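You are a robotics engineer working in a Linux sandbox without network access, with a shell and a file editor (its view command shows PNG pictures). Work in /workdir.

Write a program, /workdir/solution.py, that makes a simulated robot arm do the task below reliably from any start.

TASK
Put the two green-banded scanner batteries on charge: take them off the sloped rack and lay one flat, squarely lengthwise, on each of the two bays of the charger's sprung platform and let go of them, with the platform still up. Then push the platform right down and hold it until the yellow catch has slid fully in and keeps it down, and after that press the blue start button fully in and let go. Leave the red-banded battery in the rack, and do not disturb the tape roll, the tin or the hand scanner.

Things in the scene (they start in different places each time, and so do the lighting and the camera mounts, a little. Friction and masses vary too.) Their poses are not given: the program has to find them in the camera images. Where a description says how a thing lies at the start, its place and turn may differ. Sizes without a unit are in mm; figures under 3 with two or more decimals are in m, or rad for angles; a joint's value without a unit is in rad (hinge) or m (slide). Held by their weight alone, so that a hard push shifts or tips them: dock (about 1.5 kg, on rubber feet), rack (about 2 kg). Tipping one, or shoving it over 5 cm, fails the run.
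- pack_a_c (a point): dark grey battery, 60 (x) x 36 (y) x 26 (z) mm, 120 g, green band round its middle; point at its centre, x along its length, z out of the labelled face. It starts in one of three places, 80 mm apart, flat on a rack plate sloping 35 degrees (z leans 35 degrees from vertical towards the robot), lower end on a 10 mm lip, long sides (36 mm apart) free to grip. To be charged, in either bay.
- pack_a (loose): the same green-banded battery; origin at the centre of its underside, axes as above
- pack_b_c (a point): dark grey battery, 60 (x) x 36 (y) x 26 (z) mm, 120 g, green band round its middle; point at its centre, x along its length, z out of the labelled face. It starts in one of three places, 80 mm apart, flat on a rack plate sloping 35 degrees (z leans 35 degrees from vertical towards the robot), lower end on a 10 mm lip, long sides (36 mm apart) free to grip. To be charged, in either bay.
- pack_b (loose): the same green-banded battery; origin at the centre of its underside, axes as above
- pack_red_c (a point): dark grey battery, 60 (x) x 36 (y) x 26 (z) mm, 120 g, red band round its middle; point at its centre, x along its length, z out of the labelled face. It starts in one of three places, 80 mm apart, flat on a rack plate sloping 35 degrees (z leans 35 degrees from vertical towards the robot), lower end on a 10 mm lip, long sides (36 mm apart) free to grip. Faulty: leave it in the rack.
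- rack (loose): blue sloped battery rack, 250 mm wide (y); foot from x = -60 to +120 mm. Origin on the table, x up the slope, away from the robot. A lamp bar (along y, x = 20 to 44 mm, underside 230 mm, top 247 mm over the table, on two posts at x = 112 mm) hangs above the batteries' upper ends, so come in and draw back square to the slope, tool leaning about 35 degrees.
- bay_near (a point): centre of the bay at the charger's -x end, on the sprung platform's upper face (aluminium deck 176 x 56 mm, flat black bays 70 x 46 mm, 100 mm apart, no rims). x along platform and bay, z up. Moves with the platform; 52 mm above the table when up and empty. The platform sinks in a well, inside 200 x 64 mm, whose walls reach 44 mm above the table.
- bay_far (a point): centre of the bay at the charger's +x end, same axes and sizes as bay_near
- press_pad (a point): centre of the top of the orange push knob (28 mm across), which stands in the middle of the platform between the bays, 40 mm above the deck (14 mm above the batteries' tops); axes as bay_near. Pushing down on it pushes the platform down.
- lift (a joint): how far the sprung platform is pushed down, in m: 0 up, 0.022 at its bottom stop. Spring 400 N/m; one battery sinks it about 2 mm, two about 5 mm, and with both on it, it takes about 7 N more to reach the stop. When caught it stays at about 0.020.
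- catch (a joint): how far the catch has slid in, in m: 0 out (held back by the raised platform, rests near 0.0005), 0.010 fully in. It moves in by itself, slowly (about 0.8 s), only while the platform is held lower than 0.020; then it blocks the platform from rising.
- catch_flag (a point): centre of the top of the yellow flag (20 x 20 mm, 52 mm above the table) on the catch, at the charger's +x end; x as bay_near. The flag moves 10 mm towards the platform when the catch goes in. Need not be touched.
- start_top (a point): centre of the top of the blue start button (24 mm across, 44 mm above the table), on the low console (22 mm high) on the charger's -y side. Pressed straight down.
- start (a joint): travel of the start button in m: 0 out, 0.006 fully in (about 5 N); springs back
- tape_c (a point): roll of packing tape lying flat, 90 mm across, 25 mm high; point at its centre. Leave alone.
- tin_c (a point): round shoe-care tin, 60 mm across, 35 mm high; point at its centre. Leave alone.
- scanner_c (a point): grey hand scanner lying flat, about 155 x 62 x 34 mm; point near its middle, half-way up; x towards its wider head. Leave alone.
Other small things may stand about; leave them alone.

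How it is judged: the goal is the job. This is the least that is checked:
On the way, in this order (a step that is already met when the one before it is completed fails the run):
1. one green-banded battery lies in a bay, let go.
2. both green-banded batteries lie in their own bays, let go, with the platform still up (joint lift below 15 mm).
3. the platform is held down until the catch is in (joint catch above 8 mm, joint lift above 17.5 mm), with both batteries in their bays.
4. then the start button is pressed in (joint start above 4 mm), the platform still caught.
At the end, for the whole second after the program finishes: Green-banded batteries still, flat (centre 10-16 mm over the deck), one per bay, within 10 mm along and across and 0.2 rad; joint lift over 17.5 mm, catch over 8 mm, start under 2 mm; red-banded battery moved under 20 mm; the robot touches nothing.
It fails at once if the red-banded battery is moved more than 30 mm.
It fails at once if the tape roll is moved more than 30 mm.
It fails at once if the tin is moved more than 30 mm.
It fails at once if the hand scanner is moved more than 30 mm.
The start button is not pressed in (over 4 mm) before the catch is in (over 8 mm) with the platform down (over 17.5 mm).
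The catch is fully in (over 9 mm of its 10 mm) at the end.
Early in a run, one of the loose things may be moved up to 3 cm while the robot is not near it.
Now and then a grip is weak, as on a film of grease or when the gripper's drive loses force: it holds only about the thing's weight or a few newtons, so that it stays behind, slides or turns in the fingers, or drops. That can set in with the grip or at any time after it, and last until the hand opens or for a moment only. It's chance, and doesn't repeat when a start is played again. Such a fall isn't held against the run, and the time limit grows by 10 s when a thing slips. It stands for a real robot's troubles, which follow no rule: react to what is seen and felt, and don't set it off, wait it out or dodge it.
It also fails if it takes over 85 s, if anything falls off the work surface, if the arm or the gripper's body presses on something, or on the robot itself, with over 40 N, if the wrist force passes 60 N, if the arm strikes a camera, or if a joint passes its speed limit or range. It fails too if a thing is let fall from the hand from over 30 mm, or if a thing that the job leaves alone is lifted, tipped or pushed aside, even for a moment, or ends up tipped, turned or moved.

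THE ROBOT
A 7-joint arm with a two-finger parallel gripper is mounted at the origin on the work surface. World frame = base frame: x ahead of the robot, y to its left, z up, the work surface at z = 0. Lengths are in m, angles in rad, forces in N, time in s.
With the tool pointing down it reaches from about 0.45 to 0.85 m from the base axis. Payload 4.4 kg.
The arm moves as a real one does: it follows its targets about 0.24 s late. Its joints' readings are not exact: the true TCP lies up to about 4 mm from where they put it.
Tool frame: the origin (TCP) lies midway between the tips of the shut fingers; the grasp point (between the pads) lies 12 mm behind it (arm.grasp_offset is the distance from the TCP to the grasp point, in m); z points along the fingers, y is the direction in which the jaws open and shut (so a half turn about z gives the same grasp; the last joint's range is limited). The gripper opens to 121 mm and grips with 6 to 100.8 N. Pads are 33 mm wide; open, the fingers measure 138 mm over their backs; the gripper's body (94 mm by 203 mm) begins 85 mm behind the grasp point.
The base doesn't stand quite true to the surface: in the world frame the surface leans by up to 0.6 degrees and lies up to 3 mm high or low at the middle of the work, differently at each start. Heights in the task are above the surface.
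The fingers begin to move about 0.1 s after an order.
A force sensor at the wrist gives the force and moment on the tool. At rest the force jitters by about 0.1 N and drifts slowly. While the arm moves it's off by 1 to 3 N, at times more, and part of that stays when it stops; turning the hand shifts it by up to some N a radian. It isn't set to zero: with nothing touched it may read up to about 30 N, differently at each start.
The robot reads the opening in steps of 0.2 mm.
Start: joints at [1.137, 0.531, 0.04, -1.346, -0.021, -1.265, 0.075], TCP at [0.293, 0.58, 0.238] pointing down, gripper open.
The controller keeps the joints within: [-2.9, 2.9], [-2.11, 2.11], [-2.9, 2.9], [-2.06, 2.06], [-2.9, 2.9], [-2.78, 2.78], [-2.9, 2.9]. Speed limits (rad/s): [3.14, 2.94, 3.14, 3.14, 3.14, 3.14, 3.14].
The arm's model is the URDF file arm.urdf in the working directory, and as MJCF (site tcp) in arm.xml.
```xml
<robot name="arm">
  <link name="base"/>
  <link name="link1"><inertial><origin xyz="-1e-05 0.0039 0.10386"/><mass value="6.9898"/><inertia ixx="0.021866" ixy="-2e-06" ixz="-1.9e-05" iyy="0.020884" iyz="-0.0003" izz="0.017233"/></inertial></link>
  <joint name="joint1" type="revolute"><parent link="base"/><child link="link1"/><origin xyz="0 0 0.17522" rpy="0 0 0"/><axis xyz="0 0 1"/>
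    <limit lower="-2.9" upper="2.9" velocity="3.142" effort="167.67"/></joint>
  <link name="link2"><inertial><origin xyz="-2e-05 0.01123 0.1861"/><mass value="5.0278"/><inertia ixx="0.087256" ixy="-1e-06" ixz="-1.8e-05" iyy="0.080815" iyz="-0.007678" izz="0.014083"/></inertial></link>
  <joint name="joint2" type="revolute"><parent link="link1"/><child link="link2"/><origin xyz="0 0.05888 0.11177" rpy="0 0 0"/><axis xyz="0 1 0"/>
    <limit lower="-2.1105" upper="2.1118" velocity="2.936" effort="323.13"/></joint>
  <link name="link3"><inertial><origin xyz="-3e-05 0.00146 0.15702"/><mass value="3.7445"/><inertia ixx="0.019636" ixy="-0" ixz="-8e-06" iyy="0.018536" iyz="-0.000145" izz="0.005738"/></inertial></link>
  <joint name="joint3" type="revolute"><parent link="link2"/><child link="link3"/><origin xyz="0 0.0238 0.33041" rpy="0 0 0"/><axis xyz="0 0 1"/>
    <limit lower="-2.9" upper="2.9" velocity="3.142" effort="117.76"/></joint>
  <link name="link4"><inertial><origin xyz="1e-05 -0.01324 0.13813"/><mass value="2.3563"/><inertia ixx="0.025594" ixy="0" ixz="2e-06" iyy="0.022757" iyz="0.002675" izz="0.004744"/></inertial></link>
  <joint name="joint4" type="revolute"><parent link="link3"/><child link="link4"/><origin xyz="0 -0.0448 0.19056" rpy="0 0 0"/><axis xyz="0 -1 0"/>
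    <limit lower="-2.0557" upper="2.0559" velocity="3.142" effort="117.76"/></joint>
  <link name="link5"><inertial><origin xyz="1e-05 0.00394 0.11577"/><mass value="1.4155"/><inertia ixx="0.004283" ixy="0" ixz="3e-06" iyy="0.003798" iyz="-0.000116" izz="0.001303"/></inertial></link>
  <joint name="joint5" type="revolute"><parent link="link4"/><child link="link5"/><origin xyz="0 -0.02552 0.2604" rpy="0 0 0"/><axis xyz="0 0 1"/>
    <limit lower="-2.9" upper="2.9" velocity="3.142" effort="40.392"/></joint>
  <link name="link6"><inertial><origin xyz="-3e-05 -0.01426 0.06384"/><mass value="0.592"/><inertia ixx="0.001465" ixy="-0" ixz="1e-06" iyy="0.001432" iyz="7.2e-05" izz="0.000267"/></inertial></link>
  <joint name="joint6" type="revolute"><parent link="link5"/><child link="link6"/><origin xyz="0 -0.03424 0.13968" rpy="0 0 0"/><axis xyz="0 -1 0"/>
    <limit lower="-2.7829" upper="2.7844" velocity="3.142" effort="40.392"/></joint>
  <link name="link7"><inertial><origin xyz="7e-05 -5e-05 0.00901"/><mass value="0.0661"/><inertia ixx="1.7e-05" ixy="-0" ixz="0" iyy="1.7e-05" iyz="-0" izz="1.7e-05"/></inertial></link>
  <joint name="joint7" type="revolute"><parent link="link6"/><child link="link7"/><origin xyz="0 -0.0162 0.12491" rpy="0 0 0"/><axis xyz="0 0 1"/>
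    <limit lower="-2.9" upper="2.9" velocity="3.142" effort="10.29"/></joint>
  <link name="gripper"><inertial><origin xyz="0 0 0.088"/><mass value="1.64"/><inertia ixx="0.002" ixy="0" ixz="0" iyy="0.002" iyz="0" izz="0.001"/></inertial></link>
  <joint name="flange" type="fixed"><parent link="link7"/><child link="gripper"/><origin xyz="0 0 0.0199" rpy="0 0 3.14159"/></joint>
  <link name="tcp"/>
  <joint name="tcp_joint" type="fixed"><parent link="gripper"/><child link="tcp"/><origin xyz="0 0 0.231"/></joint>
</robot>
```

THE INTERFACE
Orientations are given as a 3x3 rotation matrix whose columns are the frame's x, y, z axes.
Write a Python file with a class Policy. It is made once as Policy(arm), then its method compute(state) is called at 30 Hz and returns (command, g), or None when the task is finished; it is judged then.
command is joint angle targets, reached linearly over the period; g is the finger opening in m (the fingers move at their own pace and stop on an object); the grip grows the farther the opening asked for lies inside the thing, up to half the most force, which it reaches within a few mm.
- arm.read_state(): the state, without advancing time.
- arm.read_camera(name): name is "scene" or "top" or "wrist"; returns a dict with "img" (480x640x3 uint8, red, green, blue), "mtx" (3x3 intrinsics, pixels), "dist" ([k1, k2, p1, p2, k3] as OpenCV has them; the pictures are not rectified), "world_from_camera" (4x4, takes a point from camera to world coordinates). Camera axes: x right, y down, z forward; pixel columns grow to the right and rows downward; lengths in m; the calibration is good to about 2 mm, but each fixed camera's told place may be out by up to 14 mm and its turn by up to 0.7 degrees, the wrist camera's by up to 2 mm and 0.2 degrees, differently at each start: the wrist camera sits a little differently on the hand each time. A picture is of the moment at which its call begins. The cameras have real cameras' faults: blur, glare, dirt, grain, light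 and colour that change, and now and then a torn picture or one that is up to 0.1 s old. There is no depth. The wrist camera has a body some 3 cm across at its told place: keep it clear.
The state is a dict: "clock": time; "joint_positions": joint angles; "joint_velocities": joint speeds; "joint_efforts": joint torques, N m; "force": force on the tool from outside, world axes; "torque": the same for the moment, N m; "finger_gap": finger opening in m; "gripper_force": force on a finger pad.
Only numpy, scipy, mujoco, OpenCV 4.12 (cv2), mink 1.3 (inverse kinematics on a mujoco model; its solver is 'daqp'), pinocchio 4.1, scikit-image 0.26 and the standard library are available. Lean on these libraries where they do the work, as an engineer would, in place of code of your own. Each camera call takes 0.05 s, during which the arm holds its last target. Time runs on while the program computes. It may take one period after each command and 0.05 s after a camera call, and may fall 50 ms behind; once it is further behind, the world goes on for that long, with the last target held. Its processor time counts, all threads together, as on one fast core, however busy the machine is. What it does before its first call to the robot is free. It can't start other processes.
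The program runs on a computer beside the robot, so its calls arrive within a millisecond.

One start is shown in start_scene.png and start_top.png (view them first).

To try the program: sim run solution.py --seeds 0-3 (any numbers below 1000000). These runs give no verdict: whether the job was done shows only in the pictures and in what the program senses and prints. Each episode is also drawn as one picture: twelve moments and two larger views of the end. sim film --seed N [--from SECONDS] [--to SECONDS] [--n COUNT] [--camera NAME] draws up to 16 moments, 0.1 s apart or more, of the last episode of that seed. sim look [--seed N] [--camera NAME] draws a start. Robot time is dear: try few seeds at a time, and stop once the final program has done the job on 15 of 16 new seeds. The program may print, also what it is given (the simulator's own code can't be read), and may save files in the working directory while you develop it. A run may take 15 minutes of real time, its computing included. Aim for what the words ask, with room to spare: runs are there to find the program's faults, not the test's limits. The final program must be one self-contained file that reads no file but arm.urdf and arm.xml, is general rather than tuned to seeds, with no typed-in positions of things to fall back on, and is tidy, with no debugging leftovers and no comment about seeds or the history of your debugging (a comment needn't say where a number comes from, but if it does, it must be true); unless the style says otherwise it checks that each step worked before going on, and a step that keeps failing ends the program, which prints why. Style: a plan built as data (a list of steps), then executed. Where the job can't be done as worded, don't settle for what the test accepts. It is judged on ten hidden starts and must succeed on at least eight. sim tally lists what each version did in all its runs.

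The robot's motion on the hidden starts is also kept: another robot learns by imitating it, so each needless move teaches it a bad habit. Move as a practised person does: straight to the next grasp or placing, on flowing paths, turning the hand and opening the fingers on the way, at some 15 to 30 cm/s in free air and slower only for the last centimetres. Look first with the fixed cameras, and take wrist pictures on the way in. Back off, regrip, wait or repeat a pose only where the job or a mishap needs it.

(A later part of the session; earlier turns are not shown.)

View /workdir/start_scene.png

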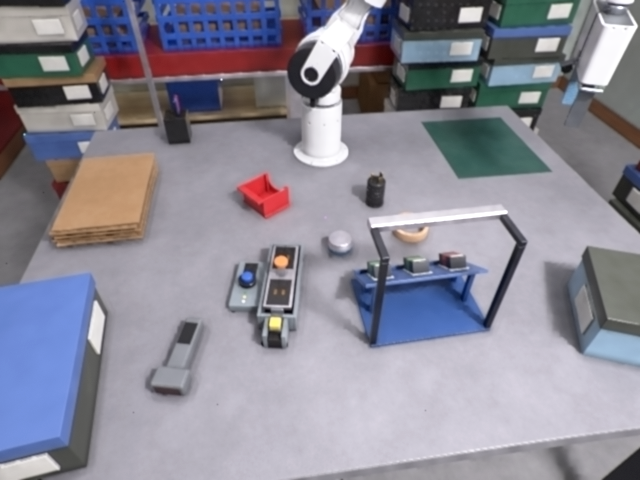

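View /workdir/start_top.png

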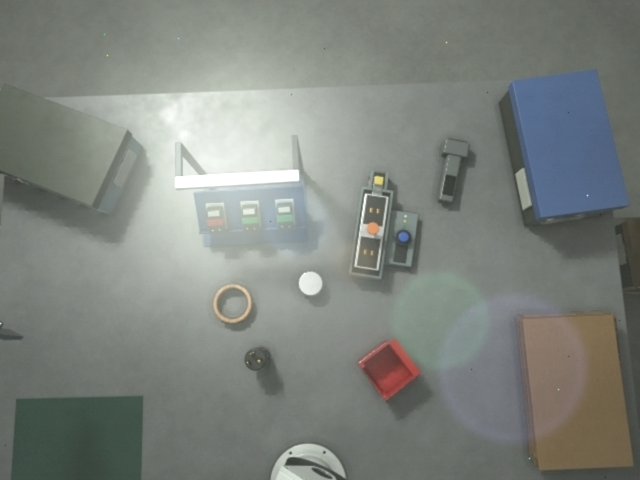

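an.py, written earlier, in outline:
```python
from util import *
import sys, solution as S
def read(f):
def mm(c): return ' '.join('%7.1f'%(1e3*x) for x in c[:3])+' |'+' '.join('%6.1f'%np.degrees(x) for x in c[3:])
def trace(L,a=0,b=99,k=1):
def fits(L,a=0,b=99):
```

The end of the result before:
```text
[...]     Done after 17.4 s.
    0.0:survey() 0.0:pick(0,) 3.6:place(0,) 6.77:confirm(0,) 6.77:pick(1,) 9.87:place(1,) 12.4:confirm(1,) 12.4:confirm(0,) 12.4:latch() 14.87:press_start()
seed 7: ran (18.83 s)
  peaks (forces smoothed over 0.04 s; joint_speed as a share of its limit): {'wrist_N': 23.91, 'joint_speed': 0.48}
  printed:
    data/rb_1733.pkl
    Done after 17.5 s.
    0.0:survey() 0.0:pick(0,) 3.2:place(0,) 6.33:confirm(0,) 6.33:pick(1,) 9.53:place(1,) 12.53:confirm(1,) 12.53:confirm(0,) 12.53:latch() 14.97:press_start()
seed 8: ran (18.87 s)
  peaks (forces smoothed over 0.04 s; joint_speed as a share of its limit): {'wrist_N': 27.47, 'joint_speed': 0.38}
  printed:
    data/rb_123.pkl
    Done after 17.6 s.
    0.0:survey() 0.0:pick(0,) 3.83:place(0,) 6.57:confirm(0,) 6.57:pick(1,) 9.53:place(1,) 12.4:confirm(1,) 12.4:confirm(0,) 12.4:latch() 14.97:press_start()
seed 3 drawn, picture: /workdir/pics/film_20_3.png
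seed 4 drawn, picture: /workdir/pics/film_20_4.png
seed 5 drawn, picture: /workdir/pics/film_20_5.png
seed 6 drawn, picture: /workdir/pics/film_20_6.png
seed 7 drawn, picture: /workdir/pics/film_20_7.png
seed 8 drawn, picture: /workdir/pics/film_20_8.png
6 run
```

```bash
cd /workdir; python -c "
from an import *
L=read('data/rb_7276.pkl');fits(L,8.8,22);trace(L,9.5,11,1);trace(L,11,16,3);sheet(L,[10.85,11.5,14.3,15.0,15.6,16.2,19.5,20.3,21.7],sc=.8)"; sim film --seed 4 --from 9.8 --to 16 --n 16
```

View /workdir/m.png

```text
10.87 find(1,)     G    689.8    87.1    66.5 |  12.1   11.2   -4.9 0.77  48  270ms
10.87 find(1,)     G    686.9    83.7    73.8 |   8.4    3.3   -8.0 0.68  43  270ms
10.87 find(1,)     G    689.2    81.5    70.3 |   9.7    8.5  -26.6 0.63  44  270ms
10.87 find(1,)     G    695.7    83.6    69.0 |  13.3   29.7   90.8 0.73  17  270ms
10.87 find(1,)     G    695.6    83.6    69.1 |  13.3   29.7  -89.2 0.73  17  270ms
10.87 find(1,)     G    694.2    82.1    75.0 |  36.5   33.3  -10.1 0.30  18 BAD 270ms
11.08 pick(1,)     G    689.8    87.7    66.4 |  12.4   11.4   -3.5 0.84  52  24ms
11.27 pick(1,)     G    689.8    87.7    66.6 |  12.1   11.6   -2.8 0.85  53  20ms
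11.48 pick(1,)     G    689.8    87.6    66.2 |  12.0   11.7   -2.7 0.81  51  43ms
13.57 place(1,)    Gh     0.7     1.2    -0.4 |  -0.2  -17.9   -0.1 0.57  28  87ms
13.57 place(1,)    Gh     0.6     1.3    -0.7 |  -0.2  -18.2   -0.1 0.57  28  87ms
13.57 place(1,)    Gh     4.5     1.3     1.0 |  -0.0   -4.0   -0.0 0.54  27 BAD 87ms
13.57 place(1,)    C    581.2  -221.7     2.7 | -12.7   -0.1   -0.1 0.80   3 BAD 87ms
13.78 place(1,)    Gh    -0.5     0.5    -0.3 |  -0.3  -16.1   -0.1 0.87  40  98ms
13.78 place(1,)    C    579.5  -223.7     1.8 |  -9.6   -0.1   -0.1 0.65  28  98ms
13.78 place(1,)    C    580.0  -221.4     1.9 | -10.9   -0.1   -0.1 0.64  29  98ms
13.78 place(1,)    C    579.5  -223.7     1.8 |  -9.6   -0.1   -0.1 0.65  28  98ms
13.97 place(1,)    Gh    -0.2     0.5    -0.5 |  -0.4  -14.6   -0.1 0.87  41  50ms
13.97 place(1,)    C    578.9  -220.8     1.0 | -11.3   -0.1   -0.1 0.69  32  50ms
14.18 place(1,)    Gh    -0.3     0.5    -0.7 |  -0.4  -14.9   -0.1 0.84  39  105ms
14.18 place(1,)    C    577.7  -219.1     1.2 | -11.9   -0.1   -0.1 0.61  26  105ms
14.18 place(1,)    C    577.7  -219.1     1.2 | -11.9   -0.1   -0.1 0.61  26  105ms
14.18 place(1,)    C    577.7  -219.1     1.2 | -11.8   -0.1   -0.1 0.61  26  105ms
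14.37 place(1,)    Gh     0.5     0.4    -0.6 |  -0.4  -11.4   -0.1 0.86  40  56ms
14.37 place(1,)    C    575.9  -221.5     1.5 | -11.0   -0.1   -0.1 0.81  21  56ms
14.58 place(1,)    Gh     0.7     0.5    -0.5 |  -0.4  -11.2   -0.1 0.88  41  51ms
14.58 place(1,)    C    576.2  -221.0     0.6 | -10.9   -0.1   -0.1 1.00  17  51ms
15.27 place(1,)    Gh     8.0     0.0     4.1 |  -2.4  -10.9   -0.3 0.80  46  37ms
15.48 place(1,)    Gh     7.7     0.3     1.2 |  -1.7  -10.9   -0.4 0.96  58  25ms
16.23 find(1,)     G    635.7  -228.6    63.2 | -13.3   -3.5  -42.5 0.57  42  494ms
16.23 find(1,)     G    634.7  -232.9    57.8 | 167.8    1.7 -144.6 0.75  29  494ms
16.23 find(1,)     G    634.7  -233.0    58.2 | -12.3   -2.0  143.5 0.79  30  494ms
16.23 find(1,)     G    637.4  -230.8    67.0 | -13.9    5.8   11.4 0.88  55  494ms
16.23 find(1,)     G    634.7  -228.2    34.5 | -11.8    0.7 -152.0 0.48  18 BAD 494ms
16.23 find(1,)     G    634.7  -228.2    34.5 | 168.2   -0.8  152.1 0.48  18 BAD 494ms
16.23 find(1,)     G    601.8  -297.2    60.8 |  -9.9    5.0   -2.1 0.22  11 BAD 494ms
16.23 find(1,)     G    590.0  -302.4    69.5 |  43.3   86.8    5.8 0.08   1 BAD 494ms
16.23 find(1,)     G    590.0  -302.4    69.5 |-136.7  -86.8  174.2 0.08   1 BAD 494ms
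16.23 find(1,)     G    590.0  -302.4    69.5 |-136.7  -86.8   -5.8 0.08   1 BAD 494ms
16.23 find(1,)     G    590.0  -302.4    69.5 |  43.3   86.8 -174.2 0.08   1 BAD 494ms
16.23 find(1,)     G    589.9  -300.1    69.7 | 164.0  -87.7   -4.4 0.31   2 BAD 494ms
16.23 find(1,)     G    687.8  -288.3    70.3 |  94.9    1.3   88.0 0.15   3 BAD 494ms
16.23 find(1,)     G    687.8  -288.2    70.3 |  94.9    1.3  -91.9 0.16   4 BAD 494ms
16.23 find(1,)     G    687.8  -288.2    70.3 | -85.1   -1.3   91.9 0.16   4 BAD 494ms
16.23 find(1,)     G    687.6  -288.2    71.2 | -85.3   -1.2  -87.8 0.15   3 BAD 494ms
16.23 find(1,)     G    700.6  -300.1    19.7 |  -1.5  -88.4  -79.7 0.14   2 BAD 494ms
16.23 find(1,)     G    700.6  -300.1    19.7 | 178.2   88.4 -100.1 0.12   2 BAD 494ms
16.43 pick(1,)     G    637.3  -230.9    66.5 | -13.3    5.7   10.0 0.91  57  49ms
16.62 pick(1,)     G    637.3  -231.1    66.6 | -13.1    5.6    9.1 0.90  56  30ms
16.83 pick(1,)     G    637.6  -232.2    68.6 | -14.1    5.2    8.9 0.91  57  41ms
17.02 pick(1,)     G    637.8  -233.1    69.0 | -15.0    4.8    8.6 0.81  50  35ms
18.50 place(1,)    Gh     1.1    -0.2     3.4 |  -0.8    5.0    0.0 0.83  34  26ms
18.50 place(1,)    C    575.6  -220.5     0.9 | -11.1   -0.1   -0.1 0.94  18  26ms
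18.72 place(1,)    Gh     1.8    -0.2     4.7 |  -1.4    5.9   -0.0 0.89  37  54ms
18.72 place(1,)    C    575.4  -220.1     1.0 | -11.5   -0.1   -0.1 0.78  19  54ms
18.93 place(1,)    Gh     1.9    -0.1     5.1 |  -2.0    5.8   -0.0 0.85  35  45ms
18.93 place(1,)    C    574.9  -221.6    -0.4 | -10.5   -0.1   -0.1 0.88  37  45ms
19.12 place(1,)    Gh     1.9    -0.0     4.7 |  -2.0    5.9   -0.0 0.87  36  33ms
19.12 place(1,)    C    575.5  -221.5     2.6 | -10.8   -0.1   -0.1 0.95  42  33ms
19.33 place(1,)    Gh     1.3     0.5     6.1 |  -2.5    4.5   -0.1 0.83  33  46ms
19.33 place(1,)    C    575.5  -221.4     3.6 | -10.9   -0.1   -0.1 0.98  43  46ms
19.52 place(1,)    Gh     2.2    -0.0     5.4 |  -2.4    6.2   -0.0 0.88  36  45ms
19.52 place(1,)    C    575.5  -221.2     1.7 | -10.8   -0.1   -0.1 0.80  31  45ms
20.20 place(1,)    Gh    -1.1    -1.4     2.7 |   0.6    6.4   -0.5 0.96  40  37ms
20.42 place(1,)    Gh    -2.9    -1.3     6.1 |   1.0    5.9   -0.7 0.89  43  40ms
21.67 confirm(0,)  G    528.6  -210.1    65.6 | -11.3    1.4    0.7 0.93  58  23ms
 9.50 pick(1,)       689.4    89.7    83.1 |  11.7   29.6   -1.3 v 38 F   0.1   0.7  -0.8 g62.1 0 lz80.5 1ms
 9.53 pick(1,)       689.9    89.7    82.3 |  11.7   29.6   -1.3 v 30 F  -0.0   0.8  -0.4 g62.1 0 lz80.5 3ms
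 9.57 pick(1,)       690.3    89.6    81.7 |  11.7   29.6   -1.3 v 21 F  -0.3   0.7  -0.5 g62.1 0 lz80.5 1ms
 9.60 pick(1,)       690.5    89.6    81.3 |  11.7   29.6   -1.4 v 14 F  -0.2   0.9  -0.7 g62.1 0 lz80.5 0ms
 9.63 pick(1,)       690.7    89.6    81.1 |  11.7   29.6   -1.3 v  9 F  -0.0   1.0  -0.5 g62.1 0 lz80.5 1ms
 9.67 pick(1,)       690.8    89.6    81.0 |  11.7   29.6   -1.3 v  5 F  -0.1   0.8  -0.3 g60.1 0 lz80.5 2ms
 9.70 pick(1,)       690.9    89.7    81.0 |  11.7   29.6   -1.3 v  4 F  -0.3   0.8  -0.3 g56.4 0 lz80.5 0ms
 9.73 pick(1,)       691.0    89.7    81.0 |  11.7   29.6   -1.3 v  2 F  -0.3   0.7  -0.3 g51.7 0 lz80.5 2ms
 9.77 pick(1,)       691.1    89.8    81.0 |  11.7   29.6   -1.3 v  3 F  -0.3   0.9  -0.3 g46.8 0 lz80.5 1ms
 9.80 pick(1,)       691.1    89.8    81.0 |  11.7   29.6   -1.3 v  2 F  -0.2   0.8  -0.3 g41.4 0 lz80.5 1ms
 9.83 pick(1,)       691.2    89.7    81.0 |  11.7   29.6   -1.3 v  3 F   1.5  -3.0  -0.7 g36.0 1 lz80.5 0ms
 9.87 pick(1,)       691.2    89.8    81.0 |  11.7   29.6   -1.3 v  1 F  -2.2   0.6   3.3 g35.7 50 lz84.3 1ms
 9.90 pick(1,)       691.2    89.8    81.0 |  11.7   29.6   -1.3 v  1 F  -2.1   0.6   2.4 g35.7 50 lz88.1 1ms
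 9.93 pick(1,)       691.2    89.7    81.0 |  11.7   29.6   -1.3 v  1 F  -2.4   0.9   3.5 g35.7 50 lz92.0 0ms
 9.97 pick(1,)       691.1    89.7    81.0 |  11.7   29.6   -1.3 v  1 F  -2.5   0.8   3.9 g35.7 50 lz95.8 0ms
10.00 pick(1,)       691.1    89.8    80.9 |  11.7   29.6   -1.3 v  1 F  -2.3   1.1   3.2 g35.7 50 lz99.7 0ms
10.03 pick(1,)       691.2    89.8    80.9 |  11.7   29.6   -1.3 v  1 F  -0.8   1.0   1.9 g35.7 50 lz103.5 1ms
10.07 pick(1,)       691.2    89.8    81.0 |  11.7   29.6   -1.3 v  1 F   0.1   1.3  -0.7 g35.9 16 lz107.3 4ms
10.10 pick(1,)       691.0    89.6    81.2 |  11.7   29.6   -1.3 v 10 F   0.9   1.5  -1.7 g35.9 9 lz111.2 1ms
10.13 pick(1,)       690.3    89.3    81.7 |  11.7   29.6   -1.3 v 27 F   0.9   1.5  -1.8 g35.9 8 lz115.0 4ms
10.17 pick(1,)       689.2    88.8    82.7 |  11.7   29.5   -1.3 v 48 F   0.9   1.1  -1.7 g35.9 8 lz118.9 0ms
10.20 pick(1,)       687.7    88.2    84.4 |  11.7   29.5   -1.4 v 69 F   1.0   2.0  -1.7 g35.9 7 lz122.7 0ms
10.23 pick(1,)       685.9    87.6    86.7 |  11.7   29.4   -1.4 v 89 F   0.8   2.4  -2.2 g35.9 7 lz125.7 1ms
10.27 place(1,)      683.9    87.2    89.6 |  11.7   29.4   -1.4 v108 F   0.5   1.5  -2.4 g35.4 7 lz125.6 31ms
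10.30 place(1,)      681.7    86.9    93.1 |  11.7   29.5   -1.4 v124 F   0.0   1.0  -1.6 g31.0 0 lz119.7 1ms
10.33 find(1,)       679.4    86.6    97.0 |  11.7   29.5   -1.4 v135 F  -0.6   0.6  -1.5 g28.5 0 lz119.7 1ms
10.37 find(1,)       677.0    86.4   101.0 |  11.6   29.5   -1.4 v139 F  -0.4   1.0  -1.6 g27.3 0 lz119.7 0ms
10.40 find(1,)       674.8    86.3   104.9 |  11.7   29.6   -1.3 v137 F  -1.0   1.8  -0.5 g26.6 0 lz119.7 2ms
10.43 find(1,)       672.9    86.3   108.6 |  11.7   29.6   -1.3 v125 F  -1.1   1.5   0.2 g26.3 0 lz119.7 0ms
10.47 find(1,)       671.3    86.2   111.7 |  11.7   29.7   -1.3 v105 F  -0.8   0.5   0.0 g28.2 0 lz119.7 1ms
10.50 find(1,)       669.9    86.2   114.2 |  11.7   29.7   -1.2 v 84 F  -1.4   0.5  -0.1 g31.9 0 lz119.7 1ms
10.53 find(1,)       668.9    86.1   116.0 |  11.7   29.7   -1.2 v 63 F  -0.8   0.7  -0.1 g36.5 0 lz119.7 0ms
10.57 find(1,)       668.0    86.0   117.2 |  11.7   29.7   -1.2 v 45 F  -0.3   0.9  -0.1 g41.6 0 lz119.7 1ms
10.60 find(1,)       667.2    85.8   117.9 |  11.7   29.7   -1.3 v 32 F  -0.4   0.6  -0.5 g46.8 0 lz119.7 0ms
10.63 find(1,)       666.6    85.7   118.3 |  11.7   29.7   -1.3 v 23 F  -0.8   0.7  -0.6 g50.5 0 lz119.7 1ms
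10.67 find(1,)       666.0    85.5   118.5 |  11.7   29.6   -1.3 v 18 F  -0.4   0.8  -0.4 g52.2 0 lz119.7 3ms
10.70 find(1,)       665.6    85.3   118.5 |  11.7   29.6   -1.3 v 14 F  -0.2   0.8  -0.6 g53.1 0 lz119.7 1ms
10.73 find(1,)       665.3    85.1   118.5 |  11.7   29.6   -1.4 v 11 F  -0.2   0.5  -0.8 g53.6 0 lz119.7 0ms
10.77 find(1,)       665.0    85.0   118.5 |  11.7   29.5   -1.4 v  8 F  -0.3   0.7  -0.8 g53.7 0 lz119.7 0ms
10.80 find(1,)       664.8    84.9   118.6 |  11.7   29.5   -1.4 v  6 F  -0.2   0.7  -0.7 g53.9 0 lz119.7 0ms
10.83 find(1,)       664.7    84.8   118.6 |  11.7   29.5   -1.4 v  5 F  -0.1   0.8  -0.8 g53.9 0 lz119.7 1ms
10.87 pick(1,)       664.6    84.7   118.7 |  11.7   29.5   -1.4 v  3 F  -0.5   1.0  -0.5 g53.9 0 lz119.7 270ms
10.95 pick(1,)       664.5    84.7   118.9 |  11.7   29.5   -1.4 v  3 F  -0.2   1.0  -0.5 g54.1 0 lz119.7 1ms
10.98 pick(1,)       664.5    84.7   119.0 |  11.7   29.5   -1.4 v  3 F  -0.1   1.1  -0.7 g54.1 0 lz119.7 1ms
11.05 pick(1,)       664.5    84.7   119.2 |  11.7   29.5   -1.4 v  3 F  -0.4   1.2  -0.5 g55.9 0 lz119.7 0ms
11.20 pick(1,)       664.4    84.8   119.4 |  11.7   29.5   -1.4 v  1 F  -0.2   1.0  -0.8 g61.8 0 lz111.2 1ms
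11.35 pick(1,)       664.5    84.7   119.6 |  11.7   29.6   -1.4 v  1 F  -0.5   0.8  -0.8 g62.1 0 lz92.0 2ms
11.45 pick(1,)       665.5    85.3   118.6 |  11.9   29.7   -1.5 v 31 F  -0.2   1.3   0.5 g62.1 0 lz79.2 1ms
11.60 pick(1,)       670.4    86.7   106.0 |  12.3   29.8   -2.1 v115 F  -0.7   1.2  -1.2 g62.1 0 lz75.5 1ms
11.70 pick(1,)       674.8    87.3    94.7 |  12.7   30.0   -2.5 v126 F  -0.0   1.4  -1.4 g62.1 0 lz70.3 1ms
11.80 pick(1,)       678.7    87.3    84.1 |  13.0   30.0   -2.9 v101 F   0.5   0.8  -1.3 g62.1 0 lz66.0 0ms
11.90 pick(1,)       681.8    87.1    77.5 |  13.1   30.1   -3.1 v 62 F  -1.0   0.3  -0.5 g62.1 0 lz66.0 3ms
12.00 pick(1,)       685.5    87.1    73.4 |  13.2   30.2   -3.2 v 52 F   0.2   0.3  -0.2 g62.1 0 lz66.0 1ms
12.10 pick(1,)       688.2    87.4    69.6 |  13.2   30.3   -3.2 v 42 F  -0.1   0.7  -0.6 g62.1 0 lz66.0 1ms
12.20 pick(1,)       689.4    87.3    67.1 |  13.2   30.3   -3.2 v 20 F  -0.0   1.1  -0.9 g62.1 0 lz66.0 1ms
12.30 pick(1,)       689.9    87.3    66.4 |  13.2   30.3   -3.2 v  4 F  -0.4   0.8  -0.8 g56.4 0 lz66.0 0ms
12.40 pick(1,)       690.1    87.5    66.5 |  13.2   30.3   -3.2 v  3 F  -0.1   0.8  -0.4 g41.4 0 lz66.0 1ms
12.50 pick(1,)       690.2    87.6    66.6 |  13.2   30.3   -3.2 v  1 F  -2.5   0.6   3.3 g36.0 50 lz78.1 1ms
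12.60 pick(1,)       690.2    87.6    66.6 |  13.2   30.3   -3.2 v  0 F  -2.0   0.5   3.0 g36.0 50 lz90.1 0ms
12.70 pick(1,)       689.5    87.3    67.6 |  13.1   30.3   -3.1 v 25 F   2.4   1.8  -1.7 g36.0 50 lz102.2 1ms
12.80 pick(1,)       685.9    86.2    73.0 |  13.1   30.2   -3.2 v 89 F   1.9   0.9  -2.5 g36.0 50 lz113.4 1ms
12.90 place(1,)      679.3    85.4    83.2 |  13.1   30.1   -3.2 v132 F  -0.2   0.5  -1.7 g36.0 50 lz114.6 2ms
13.00 place(1,)      672.9    85.0    95.5 |  13.1   30.2   -3.1 v138 F   0.3   1.7  -1.3 g36.0 50 lz115.8 2ms
13.10 place(1,)      666.9    81.6   106.2 |  12.8   30.1   -3.0 v125 F  -0.5   2.1  -1.3 g36.0 50 lz116.9 1ms
13.20 place(1,)      662.7    69.8   113.1 |  12.0   29.8   -2.9 v167 F  -0.0   3.3  -1.7 g36.0 50 lz118.1 3ms
13.30 place(1,)      658.8    48.6   115.6 |  10.4   29.0   -2.7 v241 F  -0.9   2.9  -0.9 g36.0 50 lz119.3 2ms
13.40 place(1,)      655.5    23.3   116.4 |   8.4   28.0   -2.5 v259 F  -1.4   2.2  -2.0 g36.0 50 lz120.4 3ms
13.50 place(1,)      652.7    -2.6   117.5 |   6.4   27.0   -2.2 v260 F  -1.2   1.3  -1.9 g36.0 50 lz121.6 2ms
13.65 place(1,)      648.6   -41.3   119.3 |   3.5   25.6   -1.9 v259 F  -1.1   0.8  -2.4 g36.0 50 lz123.4 1ms
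13.75 place(1,)      646.0   -64.9   120.9 |   1.6   24.8   -1.6 v238 F  -1.0   0.9  -1.8 g36.0 50 lz124.6 3ms
13.90 place(1,)      641.9  -103.9   123.1 |  -1.4   23.3   -1.2 v257 F   0.1   0.7  -2.1 g36.0 50 lz126.0 1ms
14.05 place(1,)      637.8  -141.7   124.9 |  -4.2   21.6   -0.8 v264 F  -0.2   2.0  -1.3 g36.0 50 lz126.4 1ms
14.15 place(1,)      635.6  -166.5   126.0 |  -5.9   20.3   -0.5 v246 F   0.4   3.6  -1.5 g36.0 50 lz112.4 2ms
14.30 place(1,)      633.4  -205.0   126.7 |  -8.5   18.0   -0.3 v237 F  -0.7  -0.1  -2.2 g36.0 50 lz91.4 3ms
14.45 place(1,)      630.6  -226.8   119.0 | -10.4   16.5   -0.2 v134 F   0.3  -1.8   0.4 g36.0 50 lz74.5 2ms
14.55 place(1,)      629.6  -229.9   107.9 | -10.9   15.9   -0.1 v123 F  -0.3   0.8  -0.1 g36.0 50 lz68.5 4ms
14.70 place(1,)      629.3  -229.6    87.2 | -10.9   15.0   -0.0 v131 F  -1.0   1.5  -2.9 g36.0 50 lz60.5 1ms
14.80 place(1,)      629.2  -230.0    76.8 | -10.9   14.4   -0.1 v 91 F  -0.2   0.4  -1.4 g36.0 50 lz60.5 3ms
14.90 place(1,)      629.5  -230.0    69.7 | -10.9   13.7   -0.0 v 63 F   0.4   1.8  -2.7 g36.0 50 lz60.5 4ms
15.00 place(1,)      629.7  -230.3    64.6 | -10.8   12.5   -0.0 v 46 F   0.2   1.0  -1.6 g36.0 50 lz60.5 3ms
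15.10 place(1,)      629.6  -230.9    61.6 | -10.8   11.7   -0.1 v 23 F   0.3   1.5  -1.0 g36.0 50 lz60.5 7ms
15.20 place(1,)      629.3  -231.2    60.8 | -10.8   11.4   -0.1 v  5 F   0.3   1.0  -0.6 g36.0 50 lz60.5 2ms
15.35 place(1,)      629.1  -231.1    61.0 | -10.9   11.3   -0.1 v  1 F   0.1   0.9  -0.1 g53.9 0 lz76.5 3ms
15.45 place(1,)      628.9  -231.2    61.0 | -10.9   11.3   -0.1 v  5 F   0.2   1.4   0.1 g61.0 0 lz90.2 3ms
15.60 place(1,)      626.9  -231.7    65.2 | -10.9   11.2   -0.1 v 57 F   0.2   1.5  -0.5 g62.1 0 lz110.8 3ms
15.70 find(1,)       624.8  -231.6    74.4 | -11.0   11.1   -0.1 v119 F  -0.4   0.6  -0.7 g62.1 0 lz111.5 0ms
15.80 find(1,)       623.1  -230.7    88.8 | -10.9   11.2   -0.1 v151 F  -0.5   1.6  -0.4 g62.1 0 lz111.5 1ms
15.90 find(1,)       621.7  -229.8   102.0 | -10.9   11.4   -0.0 v119 F  -0.2   0.6   1.1 g68.5 0 lz111.5 0ms
16.00 find(1,)       620.6  -229.2   109.6 | -10.8   11.5   -0.0 v 55 F  -0.4   0.7   0.8 g69.9 0 lz111.5 1ms
picture: /workdir/pics/part_0_4.png
```

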